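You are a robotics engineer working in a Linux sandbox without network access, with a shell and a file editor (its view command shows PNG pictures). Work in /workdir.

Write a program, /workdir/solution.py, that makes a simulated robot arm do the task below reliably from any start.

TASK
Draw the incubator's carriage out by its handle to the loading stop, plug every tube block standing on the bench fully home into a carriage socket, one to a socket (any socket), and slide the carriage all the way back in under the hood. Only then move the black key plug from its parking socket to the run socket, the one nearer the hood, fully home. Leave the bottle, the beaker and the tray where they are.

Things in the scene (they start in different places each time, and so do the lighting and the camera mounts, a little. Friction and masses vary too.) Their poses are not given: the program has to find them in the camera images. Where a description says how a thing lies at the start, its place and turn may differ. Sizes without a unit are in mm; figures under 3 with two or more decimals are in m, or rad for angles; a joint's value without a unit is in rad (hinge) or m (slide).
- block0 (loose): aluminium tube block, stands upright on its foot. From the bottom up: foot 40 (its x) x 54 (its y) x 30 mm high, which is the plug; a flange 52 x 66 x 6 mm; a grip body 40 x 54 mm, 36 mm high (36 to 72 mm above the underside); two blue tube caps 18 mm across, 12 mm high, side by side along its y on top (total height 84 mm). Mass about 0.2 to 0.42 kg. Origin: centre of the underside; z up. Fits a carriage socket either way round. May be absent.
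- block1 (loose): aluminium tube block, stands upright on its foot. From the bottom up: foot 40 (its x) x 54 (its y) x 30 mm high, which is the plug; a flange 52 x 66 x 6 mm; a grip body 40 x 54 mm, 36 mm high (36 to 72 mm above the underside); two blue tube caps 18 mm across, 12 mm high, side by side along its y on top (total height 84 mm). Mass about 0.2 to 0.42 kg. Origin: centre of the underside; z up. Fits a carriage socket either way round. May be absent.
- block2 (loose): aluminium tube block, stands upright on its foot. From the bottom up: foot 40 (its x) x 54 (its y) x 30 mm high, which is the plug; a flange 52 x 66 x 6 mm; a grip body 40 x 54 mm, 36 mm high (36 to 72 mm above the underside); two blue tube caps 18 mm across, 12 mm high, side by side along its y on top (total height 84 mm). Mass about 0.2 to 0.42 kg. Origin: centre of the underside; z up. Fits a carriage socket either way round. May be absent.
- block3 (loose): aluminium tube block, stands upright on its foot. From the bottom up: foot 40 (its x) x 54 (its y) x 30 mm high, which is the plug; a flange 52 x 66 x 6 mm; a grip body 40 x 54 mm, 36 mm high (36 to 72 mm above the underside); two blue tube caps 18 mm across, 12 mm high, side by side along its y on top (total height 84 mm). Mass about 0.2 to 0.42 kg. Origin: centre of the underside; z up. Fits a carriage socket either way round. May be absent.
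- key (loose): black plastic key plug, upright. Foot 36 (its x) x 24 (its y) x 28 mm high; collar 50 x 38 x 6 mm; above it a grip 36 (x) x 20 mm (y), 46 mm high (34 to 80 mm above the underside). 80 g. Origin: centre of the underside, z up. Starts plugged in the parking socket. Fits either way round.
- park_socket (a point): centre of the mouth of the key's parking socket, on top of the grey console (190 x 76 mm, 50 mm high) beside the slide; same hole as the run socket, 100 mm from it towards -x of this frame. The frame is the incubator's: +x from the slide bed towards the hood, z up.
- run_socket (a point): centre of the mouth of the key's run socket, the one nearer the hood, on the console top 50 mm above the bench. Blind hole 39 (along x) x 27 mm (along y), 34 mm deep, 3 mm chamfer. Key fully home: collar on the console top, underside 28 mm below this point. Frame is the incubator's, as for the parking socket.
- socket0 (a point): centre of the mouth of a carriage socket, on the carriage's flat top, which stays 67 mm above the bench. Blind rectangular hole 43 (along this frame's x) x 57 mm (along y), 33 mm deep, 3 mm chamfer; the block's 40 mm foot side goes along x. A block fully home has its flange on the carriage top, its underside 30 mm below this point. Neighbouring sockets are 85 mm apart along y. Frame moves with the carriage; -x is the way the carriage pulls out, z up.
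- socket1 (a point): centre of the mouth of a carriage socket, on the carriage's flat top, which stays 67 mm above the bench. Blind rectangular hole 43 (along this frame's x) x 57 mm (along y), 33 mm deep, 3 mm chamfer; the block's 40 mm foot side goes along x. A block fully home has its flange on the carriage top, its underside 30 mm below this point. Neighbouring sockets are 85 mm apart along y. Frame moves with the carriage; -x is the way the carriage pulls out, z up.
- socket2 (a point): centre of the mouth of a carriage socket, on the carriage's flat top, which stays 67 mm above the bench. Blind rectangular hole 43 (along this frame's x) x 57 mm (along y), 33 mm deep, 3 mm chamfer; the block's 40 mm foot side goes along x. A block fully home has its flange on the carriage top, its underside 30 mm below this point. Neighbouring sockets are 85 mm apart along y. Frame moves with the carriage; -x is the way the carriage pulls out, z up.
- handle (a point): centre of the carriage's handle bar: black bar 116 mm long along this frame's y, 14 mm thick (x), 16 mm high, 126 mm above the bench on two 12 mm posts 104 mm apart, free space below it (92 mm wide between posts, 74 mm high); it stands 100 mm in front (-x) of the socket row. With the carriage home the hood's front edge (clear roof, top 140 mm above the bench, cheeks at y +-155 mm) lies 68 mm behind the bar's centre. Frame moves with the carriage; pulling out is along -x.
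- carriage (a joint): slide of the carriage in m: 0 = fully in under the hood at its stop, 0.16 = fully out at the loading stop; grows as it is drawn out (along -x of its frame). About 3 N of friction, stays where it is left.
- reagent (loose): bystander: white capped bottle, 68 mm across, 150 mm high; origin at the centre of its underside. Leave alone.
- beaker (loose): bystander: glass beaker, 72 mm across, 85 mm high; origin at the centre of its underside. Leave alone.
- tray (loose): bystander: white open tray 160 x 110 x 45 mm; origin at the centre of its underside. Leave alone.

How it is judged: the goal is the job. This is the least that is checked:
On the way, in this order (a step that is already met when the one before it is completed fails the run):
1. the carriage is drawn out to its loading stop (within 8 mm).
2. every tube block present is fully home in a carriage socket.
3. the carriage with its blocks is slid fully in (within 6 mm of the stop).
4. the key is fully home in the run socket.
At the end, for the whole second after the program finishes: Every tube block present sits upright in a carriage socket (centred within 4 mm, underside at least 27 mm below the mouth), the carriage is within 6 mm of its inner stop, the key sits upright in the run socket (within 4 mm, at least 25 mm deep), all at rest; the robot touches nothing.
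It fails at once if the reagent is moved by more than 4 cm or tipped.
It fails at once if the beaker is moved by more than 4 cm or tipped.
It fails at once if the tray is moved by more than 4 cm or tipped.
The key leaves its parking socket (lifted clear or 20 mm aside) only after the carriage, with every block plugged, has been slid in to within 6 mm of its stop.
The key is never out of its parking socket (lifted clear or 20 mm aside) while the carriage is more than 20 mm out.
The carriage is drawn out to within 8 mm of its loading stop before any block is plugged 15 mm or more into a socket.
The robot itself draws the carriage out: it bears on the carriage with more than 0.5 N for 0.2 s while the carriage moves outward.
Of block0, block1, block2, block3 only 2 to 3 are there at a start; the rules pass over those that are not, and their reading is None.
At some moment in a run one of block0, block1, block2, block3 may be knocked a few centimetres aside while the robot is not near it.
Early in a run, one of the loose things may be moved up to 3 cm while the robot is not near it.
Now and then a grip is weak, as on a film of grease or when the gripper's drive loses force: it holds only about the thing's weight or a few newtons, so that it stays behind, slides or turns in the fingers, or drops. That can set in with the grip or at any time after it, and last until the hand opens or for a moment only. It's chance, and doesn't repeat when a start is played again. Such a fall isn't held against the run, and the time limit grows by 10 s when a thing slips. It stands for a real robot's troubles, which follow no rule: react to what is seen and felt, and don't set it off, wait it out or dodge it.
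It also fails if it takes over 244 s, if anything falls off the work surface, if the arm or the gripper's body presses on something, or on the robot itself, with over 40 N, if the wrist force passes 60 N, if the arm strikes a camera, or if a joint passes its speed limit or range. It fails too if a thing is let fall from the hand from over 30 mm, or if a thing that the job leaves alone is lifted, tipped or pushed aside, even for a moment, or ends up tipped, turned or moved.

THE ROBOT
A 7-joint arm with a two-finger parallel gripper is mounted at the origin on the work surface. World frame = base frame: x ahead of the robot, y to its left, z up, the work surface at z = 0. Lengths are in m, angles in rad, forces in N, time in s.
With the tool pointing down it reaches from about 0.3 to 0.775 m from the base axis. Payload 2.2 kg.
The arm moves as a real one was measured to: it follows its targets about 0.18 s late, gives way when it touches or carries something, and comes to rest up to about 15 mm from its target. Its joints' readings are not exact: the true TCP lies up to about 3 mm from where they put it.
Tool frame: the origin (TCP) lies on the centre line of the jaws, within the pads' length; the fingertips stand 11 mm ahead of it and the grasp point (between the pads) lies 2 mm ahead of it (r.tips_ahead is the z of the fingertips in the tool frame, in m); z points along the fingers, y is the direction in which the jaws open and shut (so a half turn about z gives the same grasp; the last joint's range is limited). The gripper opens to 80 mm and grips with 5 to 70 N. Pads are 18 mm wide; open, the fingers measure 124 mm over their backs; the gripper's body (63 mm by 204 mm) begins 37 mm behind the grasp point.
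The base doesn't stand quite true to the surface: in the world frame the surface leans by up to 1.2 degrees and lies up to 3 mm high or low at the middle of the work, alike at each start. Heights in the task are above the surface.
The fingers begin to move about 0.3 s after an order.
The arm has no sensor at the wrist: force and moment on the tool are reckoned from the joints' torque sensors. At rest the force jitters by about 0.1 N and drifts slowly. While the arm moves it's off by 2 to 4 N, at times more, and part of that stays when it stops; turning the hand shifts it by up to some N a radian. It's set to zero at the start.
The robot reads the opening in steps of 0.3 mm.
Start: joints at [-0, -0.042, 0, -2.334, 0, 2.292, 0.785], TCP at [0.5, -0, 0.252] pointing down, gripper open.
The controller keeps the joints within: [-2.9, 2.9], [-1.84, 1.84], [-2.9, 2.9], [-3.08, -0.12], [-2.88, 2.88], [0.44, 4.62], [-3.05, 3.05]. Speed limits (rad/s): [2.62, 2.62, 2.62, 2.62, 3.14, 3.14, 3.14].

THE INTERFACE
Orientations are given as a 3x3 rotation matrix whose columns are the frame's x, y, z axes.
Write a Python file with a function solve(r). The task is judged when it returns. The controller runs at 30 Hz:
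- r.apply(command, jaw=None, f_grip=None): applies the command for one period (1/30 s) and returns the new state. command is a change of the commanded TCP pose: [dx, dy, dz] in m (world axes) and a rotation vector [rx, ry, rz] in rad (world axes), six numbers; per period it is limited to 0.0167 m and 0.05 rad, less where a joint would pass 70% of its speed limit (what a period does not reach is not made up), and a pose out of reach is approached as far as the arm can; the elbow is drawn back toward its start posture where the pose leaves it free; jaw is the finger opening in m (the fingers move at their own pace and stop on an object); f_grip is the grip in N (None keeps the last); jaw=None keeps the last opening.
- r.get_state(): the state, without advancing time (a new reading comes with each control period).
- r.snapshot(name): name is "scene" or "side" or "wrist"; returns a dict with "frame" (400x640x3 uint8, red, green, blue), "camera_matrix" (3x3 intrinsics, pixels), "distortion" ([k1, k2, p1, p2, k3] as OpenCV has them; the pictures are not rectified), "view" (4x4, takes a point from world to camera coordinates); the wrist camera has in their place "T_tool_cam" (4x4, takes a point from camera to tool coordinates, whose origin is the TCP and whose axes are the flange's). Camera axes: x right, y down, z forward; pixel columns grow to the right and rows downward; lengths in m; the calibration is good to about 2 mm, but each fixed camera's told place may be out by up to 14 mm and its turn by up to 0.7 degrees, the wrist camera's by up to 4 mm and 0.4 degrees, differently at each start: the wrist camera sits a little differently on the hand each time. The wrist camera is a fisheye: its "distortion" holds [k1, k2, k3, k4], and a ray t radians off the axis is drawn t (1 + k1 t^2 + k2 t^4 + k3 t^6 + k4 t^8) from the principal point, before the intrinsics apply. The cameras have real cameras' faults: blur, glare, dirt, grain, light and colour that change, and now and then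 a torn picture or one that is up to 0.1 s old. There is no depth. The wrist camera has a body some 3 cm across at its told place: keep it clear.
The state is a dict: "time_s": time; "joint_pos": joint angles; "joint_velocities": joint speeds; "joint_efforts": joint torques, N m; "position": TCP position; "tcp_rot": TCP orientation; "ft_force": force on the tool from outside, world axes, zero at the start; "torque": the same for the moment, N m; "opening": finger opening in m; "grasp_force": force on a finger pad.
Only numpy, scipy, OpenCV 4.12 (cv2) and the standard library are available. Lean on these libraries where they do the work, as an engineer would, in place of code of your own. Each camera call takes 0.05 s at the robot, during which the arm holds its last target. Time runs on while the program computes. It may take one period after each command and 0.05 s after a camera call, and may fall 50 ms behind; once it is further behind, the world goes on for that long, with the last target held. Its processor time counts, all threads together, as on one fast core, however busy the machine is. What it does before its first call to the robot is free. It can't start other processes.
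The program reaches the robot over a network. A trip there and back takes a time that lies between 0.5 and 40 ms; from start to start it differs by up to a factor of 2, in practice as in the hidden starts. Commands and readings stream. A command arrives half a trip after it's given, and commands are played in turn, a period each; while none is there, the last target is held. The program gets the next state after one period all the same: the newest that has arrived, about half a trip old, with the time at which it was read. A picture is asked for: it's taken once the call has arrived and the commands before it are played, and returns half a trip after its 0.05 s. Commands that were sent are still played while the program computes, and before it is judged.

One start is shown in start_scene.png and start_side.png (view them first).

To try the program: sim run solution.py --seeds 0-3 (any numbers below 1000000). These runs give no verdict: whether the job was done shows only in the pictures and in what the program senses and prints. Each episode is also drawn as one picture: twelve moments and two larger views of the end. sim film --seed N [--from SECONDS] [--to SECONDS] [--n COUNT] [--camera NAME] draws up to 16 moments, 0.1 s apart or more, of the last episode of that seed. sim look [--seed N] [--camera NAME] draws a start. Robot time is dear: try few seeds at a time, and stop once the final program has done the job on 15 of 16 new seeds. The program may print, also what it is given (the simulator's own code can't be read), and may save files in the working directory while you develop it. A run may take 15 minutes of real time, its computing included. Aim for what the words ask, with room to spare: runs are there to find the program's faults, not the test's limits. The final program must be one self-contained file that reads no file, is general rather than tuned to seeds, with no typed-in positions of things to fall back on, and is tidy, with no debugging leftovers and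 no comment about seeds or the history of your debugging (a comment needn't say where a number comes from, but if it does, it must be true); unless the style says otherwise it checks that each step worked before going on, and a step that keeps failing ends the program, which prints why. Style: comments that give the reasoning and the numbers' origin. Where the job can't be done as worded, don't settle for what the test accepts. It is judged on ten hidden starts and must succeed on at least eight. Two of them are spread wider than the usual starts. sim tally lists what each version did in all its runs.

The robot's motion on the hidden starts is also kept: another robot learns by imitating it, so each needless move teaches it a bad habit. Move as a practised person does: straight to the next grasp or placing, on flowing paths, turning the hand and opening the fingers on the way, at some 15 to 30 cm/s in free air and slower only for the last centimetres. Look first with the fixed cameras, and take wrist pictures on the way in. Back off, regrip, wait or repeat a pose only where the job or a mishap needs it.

View /workdir/start_scene.png

View /workdir/start_side.png

```bash
cd /workdir; ls -la; sim --help; sim run --help; sim look --help; sim film --help; nproc; python3 -c "import sys,cv2,scipy,numpy;print(sys.version,cv2.__version__,scipy.__version__,numpy.__version__)"; pip list 2>/dev/null
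```

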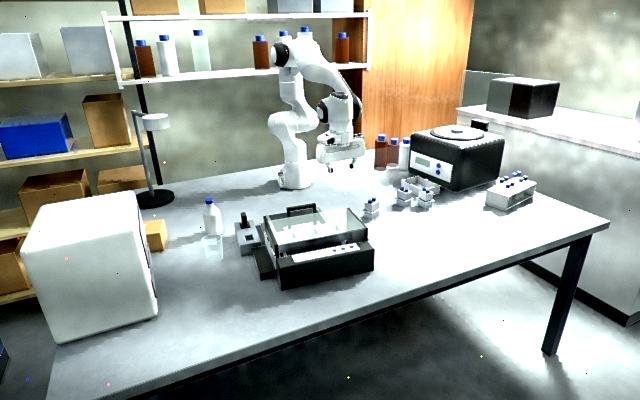

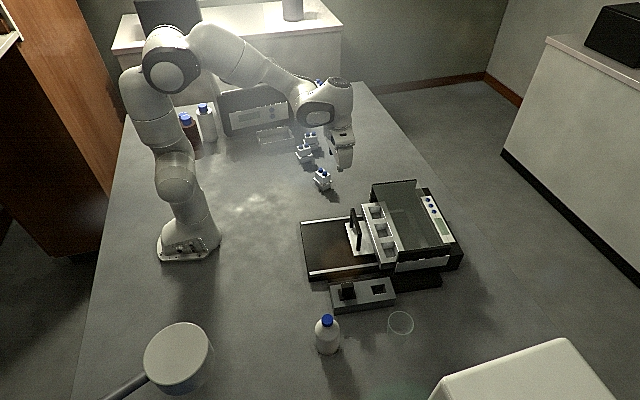

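```text
total 824
drwxr-xr-x  3 agent agent   4096 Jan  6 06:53 .
drwxr-xr-x 23 root  root    4096 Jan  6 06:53 ..
drwxr-xr-x  2 agent agent   4096 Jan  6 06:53 pics
-rw-r--r--  1 agent agent 365313 Jan  1  1970 start_scene.png
-rw-r--r--  1 agent agent 462662 Jan  1  1970 start_side.png
usage: sim [-h] {run,look,film,tally} ...

positional arguments:
  {run,look,film,tally}

options:
  -h, --help            show this help message and exit
usage: sim run [-h] [--seeds SEEDS] [--film] program

positional arguments:
  program

options:
  -h, --help     show this help message and exit
  --seeds SEEDS
  --film
usage: sim look [-h] [--seed SEED] [--camera CAMERA]

options:
  -h, --help       show this help message and exit
  --seed SEED
  --camera CAMERA
usage: sim film [-h] [--seed SEED] [--from START] [--to STOP] [--n N]
                [--camera CAMERA]

options:
  -h, --help       show this help message and exit
  --seed SEED
  --from START
  --to STOP
  --n N
  --camera CAMERA
4
3.13.15 (main, Aug  5 2026, 12:25:43) [GCC 15.3.0] 4.12.0 1.16.1 2.3.5
```

```bash
cd /workdir; ls pics; for s in 0 1 2; do sim look --seed $s; done; sim look --seed 0 --camera wrist; sim tally; ls pics
```

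```text
picture: /workdir/pics/look_1.png
picture: /workdir/pics/look_2.png
picture: /workdir/pics/look_3.png
picture: /workdir/pics/look_4.png
no runs yet
look_1.png
look_2.png
look_3.png
look_4.png
```

View /workdir/pics/look_1.png

View /workdir/pics/look_2.png

View /workdir/pics/look_4.png

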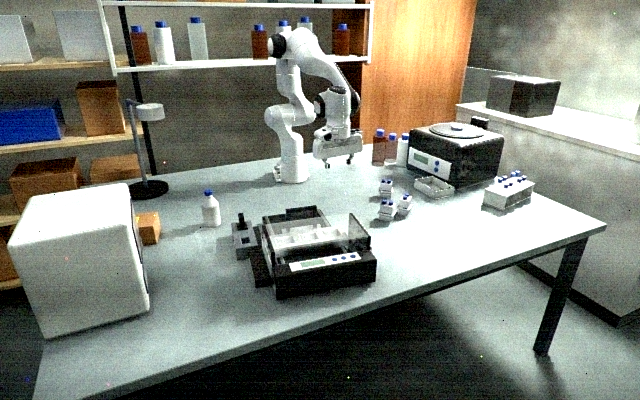

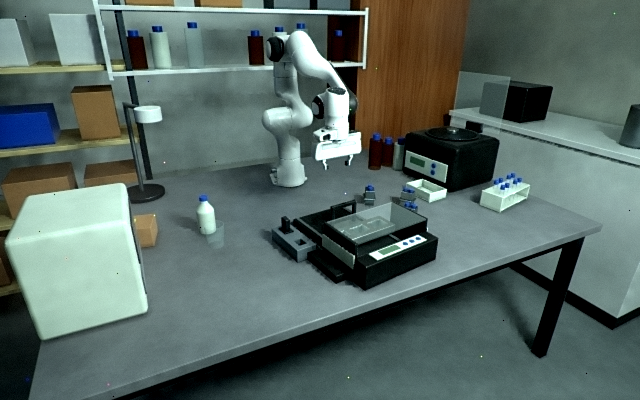

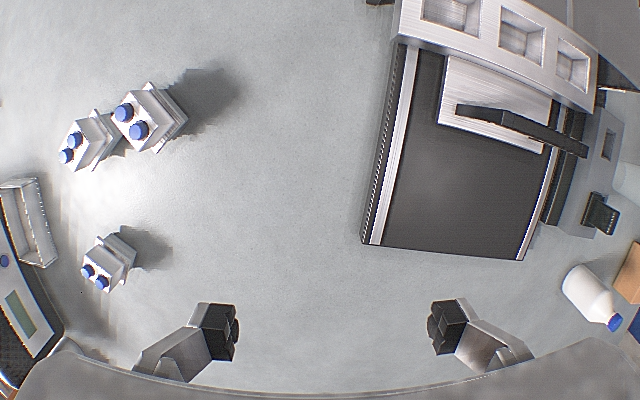

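```bash
cd /workdir; mkdir -p looks; for s in $(seq 0 23); do for c in side wrist scene; do p=$(sim look --seed $s --camera $c | awk '{print $2}'); mv $p looks/${c}_$s.png; done; done
cat > mont.py <<'E'
import cv2,sys,numpy as np
def mont(ims,cols,scale=1):
    ims=[cv2.resize(i,None,fx=scale,fy=scale,interpolation=cv2.INTER_AREA if scale<1 else cv2.INTER_CUBIC) for i in ims]
    while len(ims)%cols: ims.append(ims[0]*0)
    return np.vstack([np.hstack(ims[i:i+cols]) for i in range(0,len(ims),cols)])
if __name__=='__main__':
    cv2.imwrite(sys.argv[1],mont([cv2.imread(f) for f in sys.argv[4:]],int(sys.argv[2]),float(sys.argv[3])))
E
python3 mont.py m1.png 3 1 looks/wrist_{0..11}.png; python3 mont.py m2.png 3 1 looks/side_{0..11}.png;python3 mont.py m3.png 3 1 looks/wrist_{12..23}.png
```

View /workdir/m1.png

View /workdir/m2.png

View /workdir/m3.png

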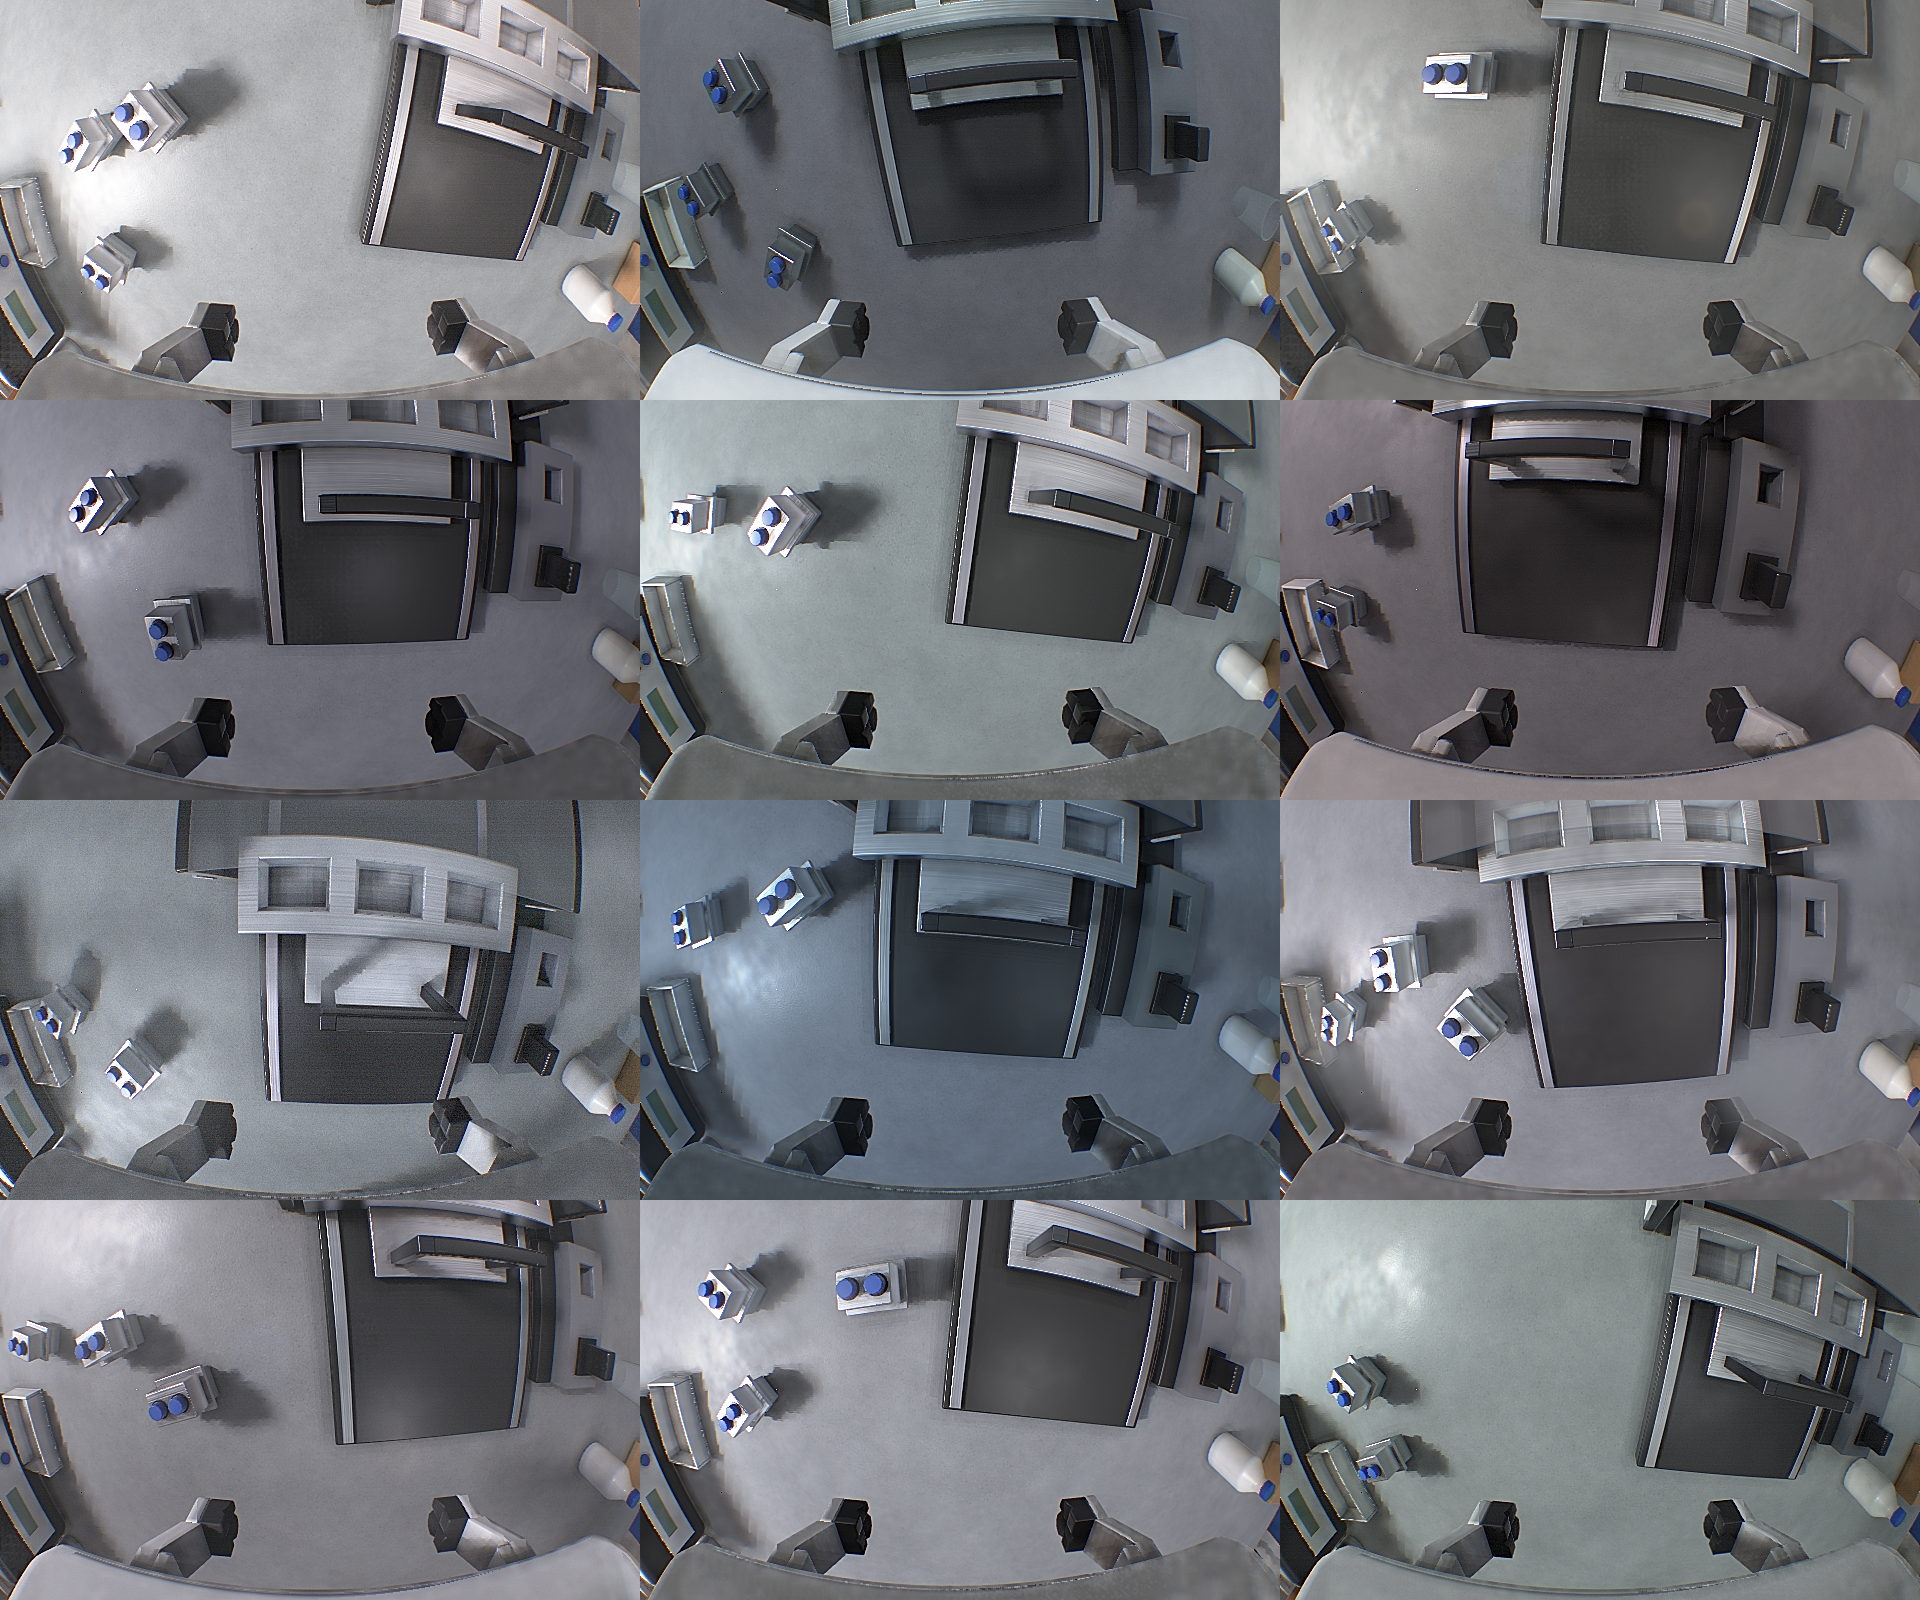

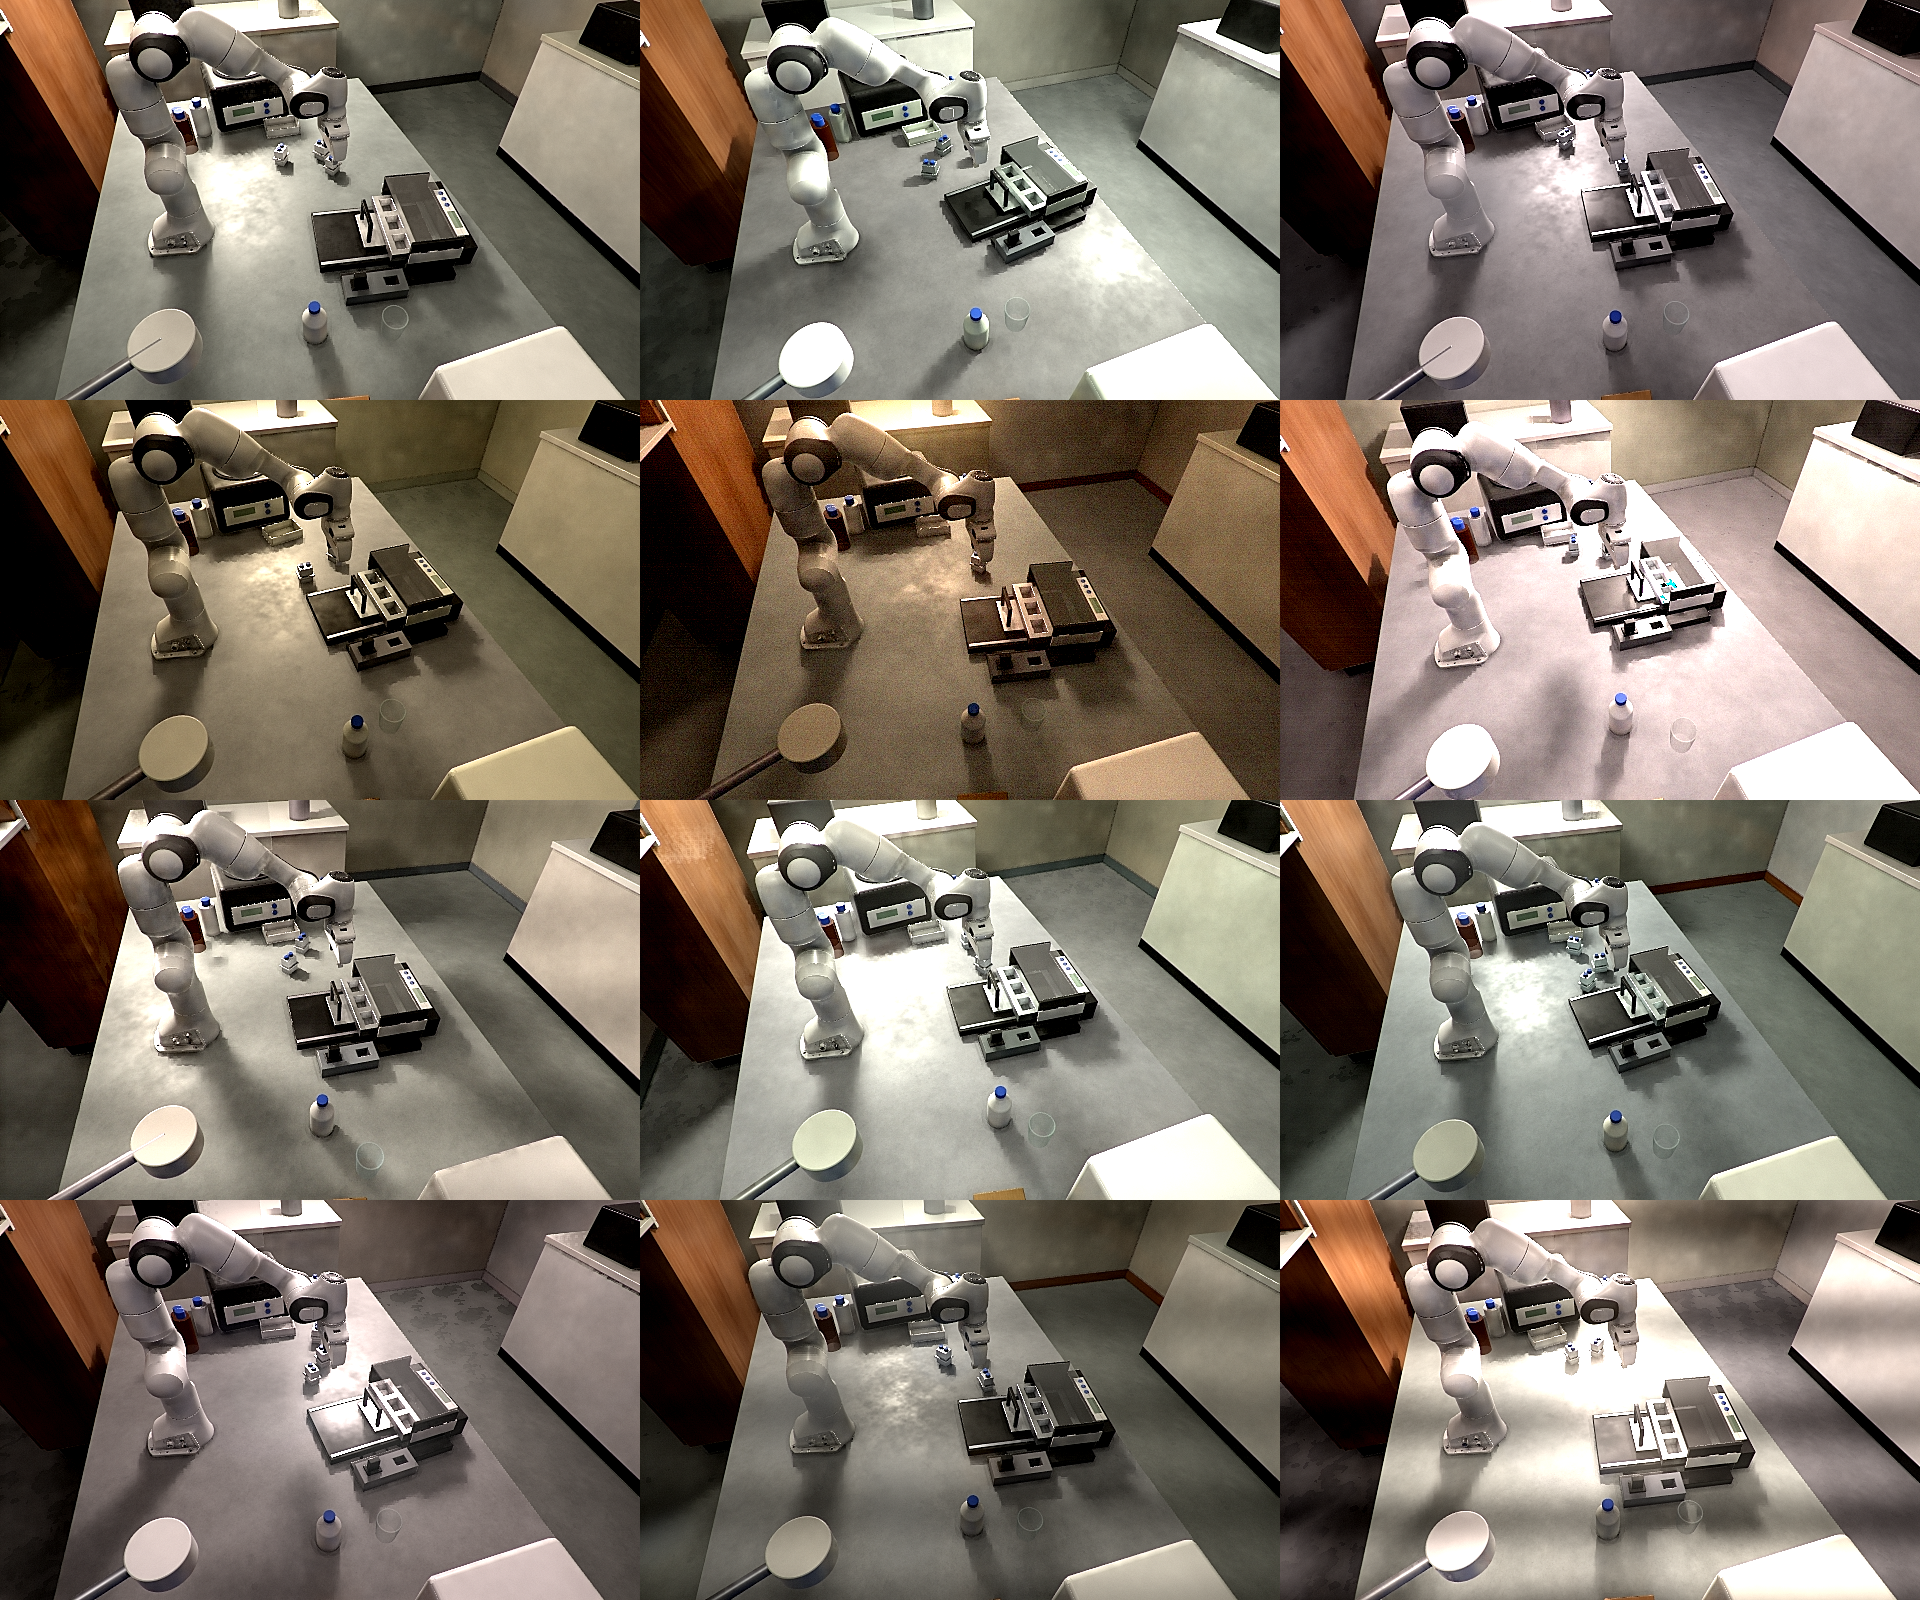

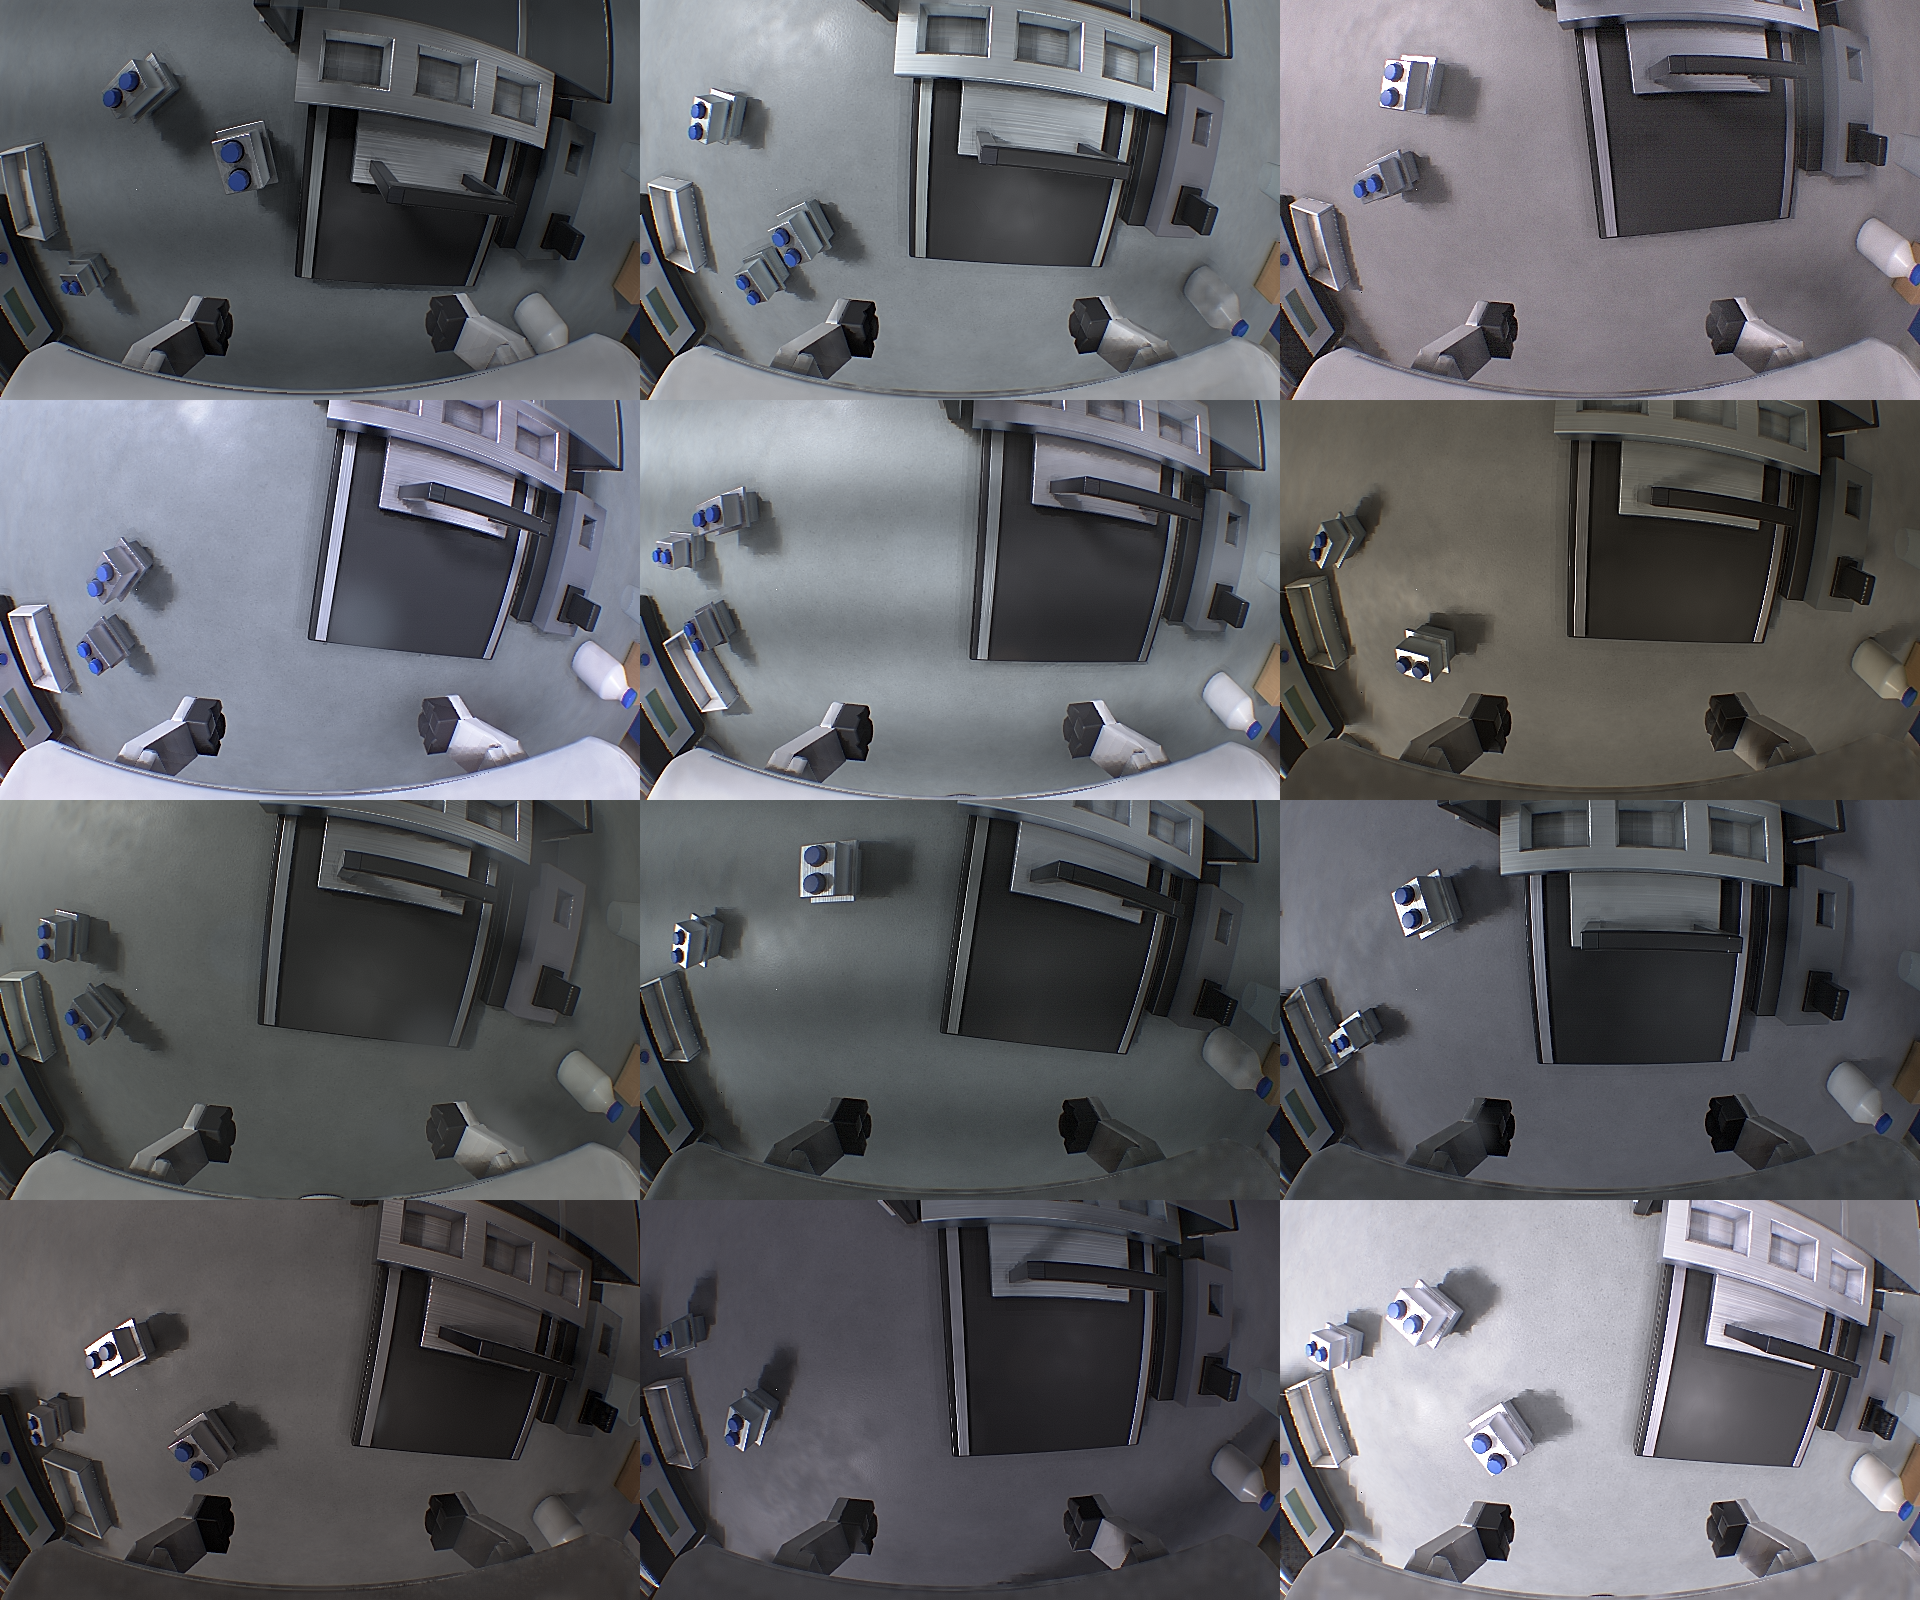

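```bash
cd /workdir; mkdir -p data; cat > probe1.py <<'E'
import numpy as np, pickle, time, os
from scipy.spatial.transform import Rotation as Ro
def solve(r):
    log=[];snaps=[]
    s=r.get_state(); cp=np.array(s['position']); cR=np.array(s['tcp_rot']); R0=cR.copy()
    print(s, r.tips_ahead, [a for a in dir(r) if a[0]!='_'])
    def snap(n,tag):
        a=r.get_state(); d=r.snapshot(n); snaps.append(dict(name=n,tag=tag,st=a,st2=r.get_state(),**d))
    def step(p,R,jaw=None):
        nonlocal cp,cR
        s=r.apply(np.r_[p-cp,Ro.from_matrix(R@cR.T).as_rotvec()],jaw=jaw); cp=p;cR=R
        log.append(dict(s,cp=cp,cR=cR))
    def go(p,yaw,T,hold=25,jaw=None):
        p0=cp.copy();Ra=cR.copy();R1=Ro.from_euler('z',yaw).as_matrix()@np.diag([1,-1,-1.])
        w=Ro.from_matrix(R1@Ra.T).as_rotvec();n=int(T*30)
        for i in range(1,n+1):
            u=i/n;u=u**3*(10-15*u+6*u*u)
            step(p0+(np.array(p)-p0)*u,Ro.from_rotvec(w*u).as_matrix()@Ra,jaw)
        for i in range(hold): step(cp,cR)
    for n in ('scene','side','wrist'): snap(n,'start')
    for k,(p,y) in enumerate([((.58,-.1,.22),0),((.5,-.28,.2),0),((.42,-.12,.19),0),((.5,-.12,.2),1.5),((.5,-.15,.2),-1.5),((.45,.2,.17),0),((.6,0.05,.3),0)]):
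        go(p,y,2.2 if abs(y)>1 or k==5 else 1.3,jaw=0.04 if k==5 else None); snap('wrist',k)
        print(k,np.round((log[-1]['position']-cp)*1e3,1),np.round(Ro.from_matrix(log[-1]['tcp_rot']@cR.T).as_rotvec(),4),np.round(log[-1]['ft_force'],1))
        if k==5:
            snap('side','x');snap('scene','x')
    n=len(os.listdir('data'))
    pickle.dump((log,snaps),open(f'data/p1_{int(snaps[0]["frame"].sum())}.pkl','wb'))
    for d in snaps[:3]: print({k:v for k,v in d.items() if k not in('frame','st','st2')})
E
time sim run probe1.py --seeds 6; ls data
```

```text
seed 6: ran (19.76 s)
  peaks (forces smoothed over 0.04 s; joint_speed as a share of its limit): {'wrist_N': 1.37, 'joint_speed': 0.46}
  printed:
    {'time_s': 0.0, 'joint_pos': array([-1.17366019e-04, -4.26213981e-02,  1.05122586e-04, -2.33351393e+00,
           -2.16617146e-05,  2.29241436e+00,  7.85396731e-01]), 'joint_velocities': array([ 0.00019174, -0.00174018, -0.00096826,  0.00083188,  0.00068444,
           -0.00054736,  0.00053451]), 'joint_efforts': array([  0.42265819, -26.63757436,   0.39746591,  20.6027866 ,
             0.46062903,   2.22779952,   0.16373597]), 'position': array([ 5.00351777e-01, -8.65889310e-06,  2.52949638e-01]), 'tcp_rot': array([[ 9.99998842e-01,  2.22193158e-06,  1.52182896e-03],
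           [ 2.25352759e-06, -1.00000000e+00, -2.07601565e-05],
           [ 1.52182891e-03,  2.07635619e-05, -9.99998842e-01]]), 'ft_force': array([0., 0., 0.]), 'torque': array([0.00492763, 0.00179322, 0.00228547]), 'grasp_force': 0.0, 'opening': 0.08060700000000001} 0.011 ['Unreachable', 'apply', 'get_state', 'snapshot', 'tips_ahead']
    0 [-5.2  2.5  0.4] [-0.0146 -0.0033 -0.0212] [-1.8 -0.1 -1.5]
    1 [1.  0.9 3.9] [-0.0122  0.0155 -0.017 ] [-0.5 -0.7 -0.7]
    2 [ 5.5 -1.8 -2.2] [0.0089 0.0137 0.0116] [ 0.  1. -0.]
    3 [-4.4  3.3  0.8] [ 0.0044 -0.0163 -0.0309] [-5.2 -3.2 -0.5]
    4 [-5.5  1.3  0.5] [-0.0075 -0.0081  0.7458] [ 0.8 -2.9  1. ]
    5 [-6.9 -1.5  2. ] [-1.000e-04  4.900e-03  7.016e-01] [-2.6  0.3  0.3]
    6 [-4.5 -0.9 -0.6] [-0.0256 -0.0056  0.7092] [-4.2  0.4 -0.1]
    {'name': 'scene', 'tag': 'start', 'camera_matrix': array([[386.82,   0.  , 320.83],
           [  0.  , 386.19, 200.46],
           [  0.  ,   0.  ,   1.  ]]), 'distortion': array([0., 0., 0., 0., 0.]), 'view': array([[ 0.42967738,  0.90295709, -0.00677009, -0.14995944],
           [ 0.39188374, -0.19322429, -0.89949514, -0.10666034],
           [-0.81351366,  0.38383963, -0.43687831,  2.02338454],
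           [ 0.        ,  0.        ,  0.        ,  1.        ]])}
    {'name': 'side', 'tag': 'start', 'camera_matrix': array([[359.5       ,   0.        , 327.53888889],
           [  0.        , 359.11111111, 200.        ],
           [  0.        ,   0.        ,   1.        ]]), 'distortion': array([-5.457e-02,  6.415e-02,  2.800e-04, -1.000e-05, -2.073e-02]), 'view': array([[ 0.96353053, -0.26526323,  0.03527514, -0.46783303],
           [-0.16288666, -0.68596831, -0.70916529,  0.1188248 ],
           [ 0.21231311,  0.67755656, -0.70415925,  1.27544721],
           [ 0.        ,  0.        ,  0.        ,  1.        ]])}
    {'name': 'wrist', 'tag': 'start', 'camera_matrix': array([[299.944,   0.   , 315.836],
           [  0.   , 299.948, 210.448],
           [  0.   ,   0.   ,   1.   ]]), 'distortion': array([-2.335e-02, -2.700e-04, -9.000e-05, -5.200e-04]), 'T_tool_cam': array([[ 7.21023119e-04, -9.30766798e-01, -3.65612703e-01,
             8.04795920e-02],
           [ 9.99999735e-01,  7.08470335e-04,  1.68490487e-04,
            -6.00239316e-03],
           [ 1.02200403e-04, -3.65612727e-01,  9.30767062e-01,
            -7.95991582e-02],
           [ 0.00000000e+00,  0.00000000e+00,  0.00000000e+00,
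             1.00000000e+00]])}
seed 6 drawn, picture: /workdir/pics/film_1_6.png
1 run
p1_102731204.pkl

real	0m30.489s
user	0m0.033s
sys	0m0.012s
```

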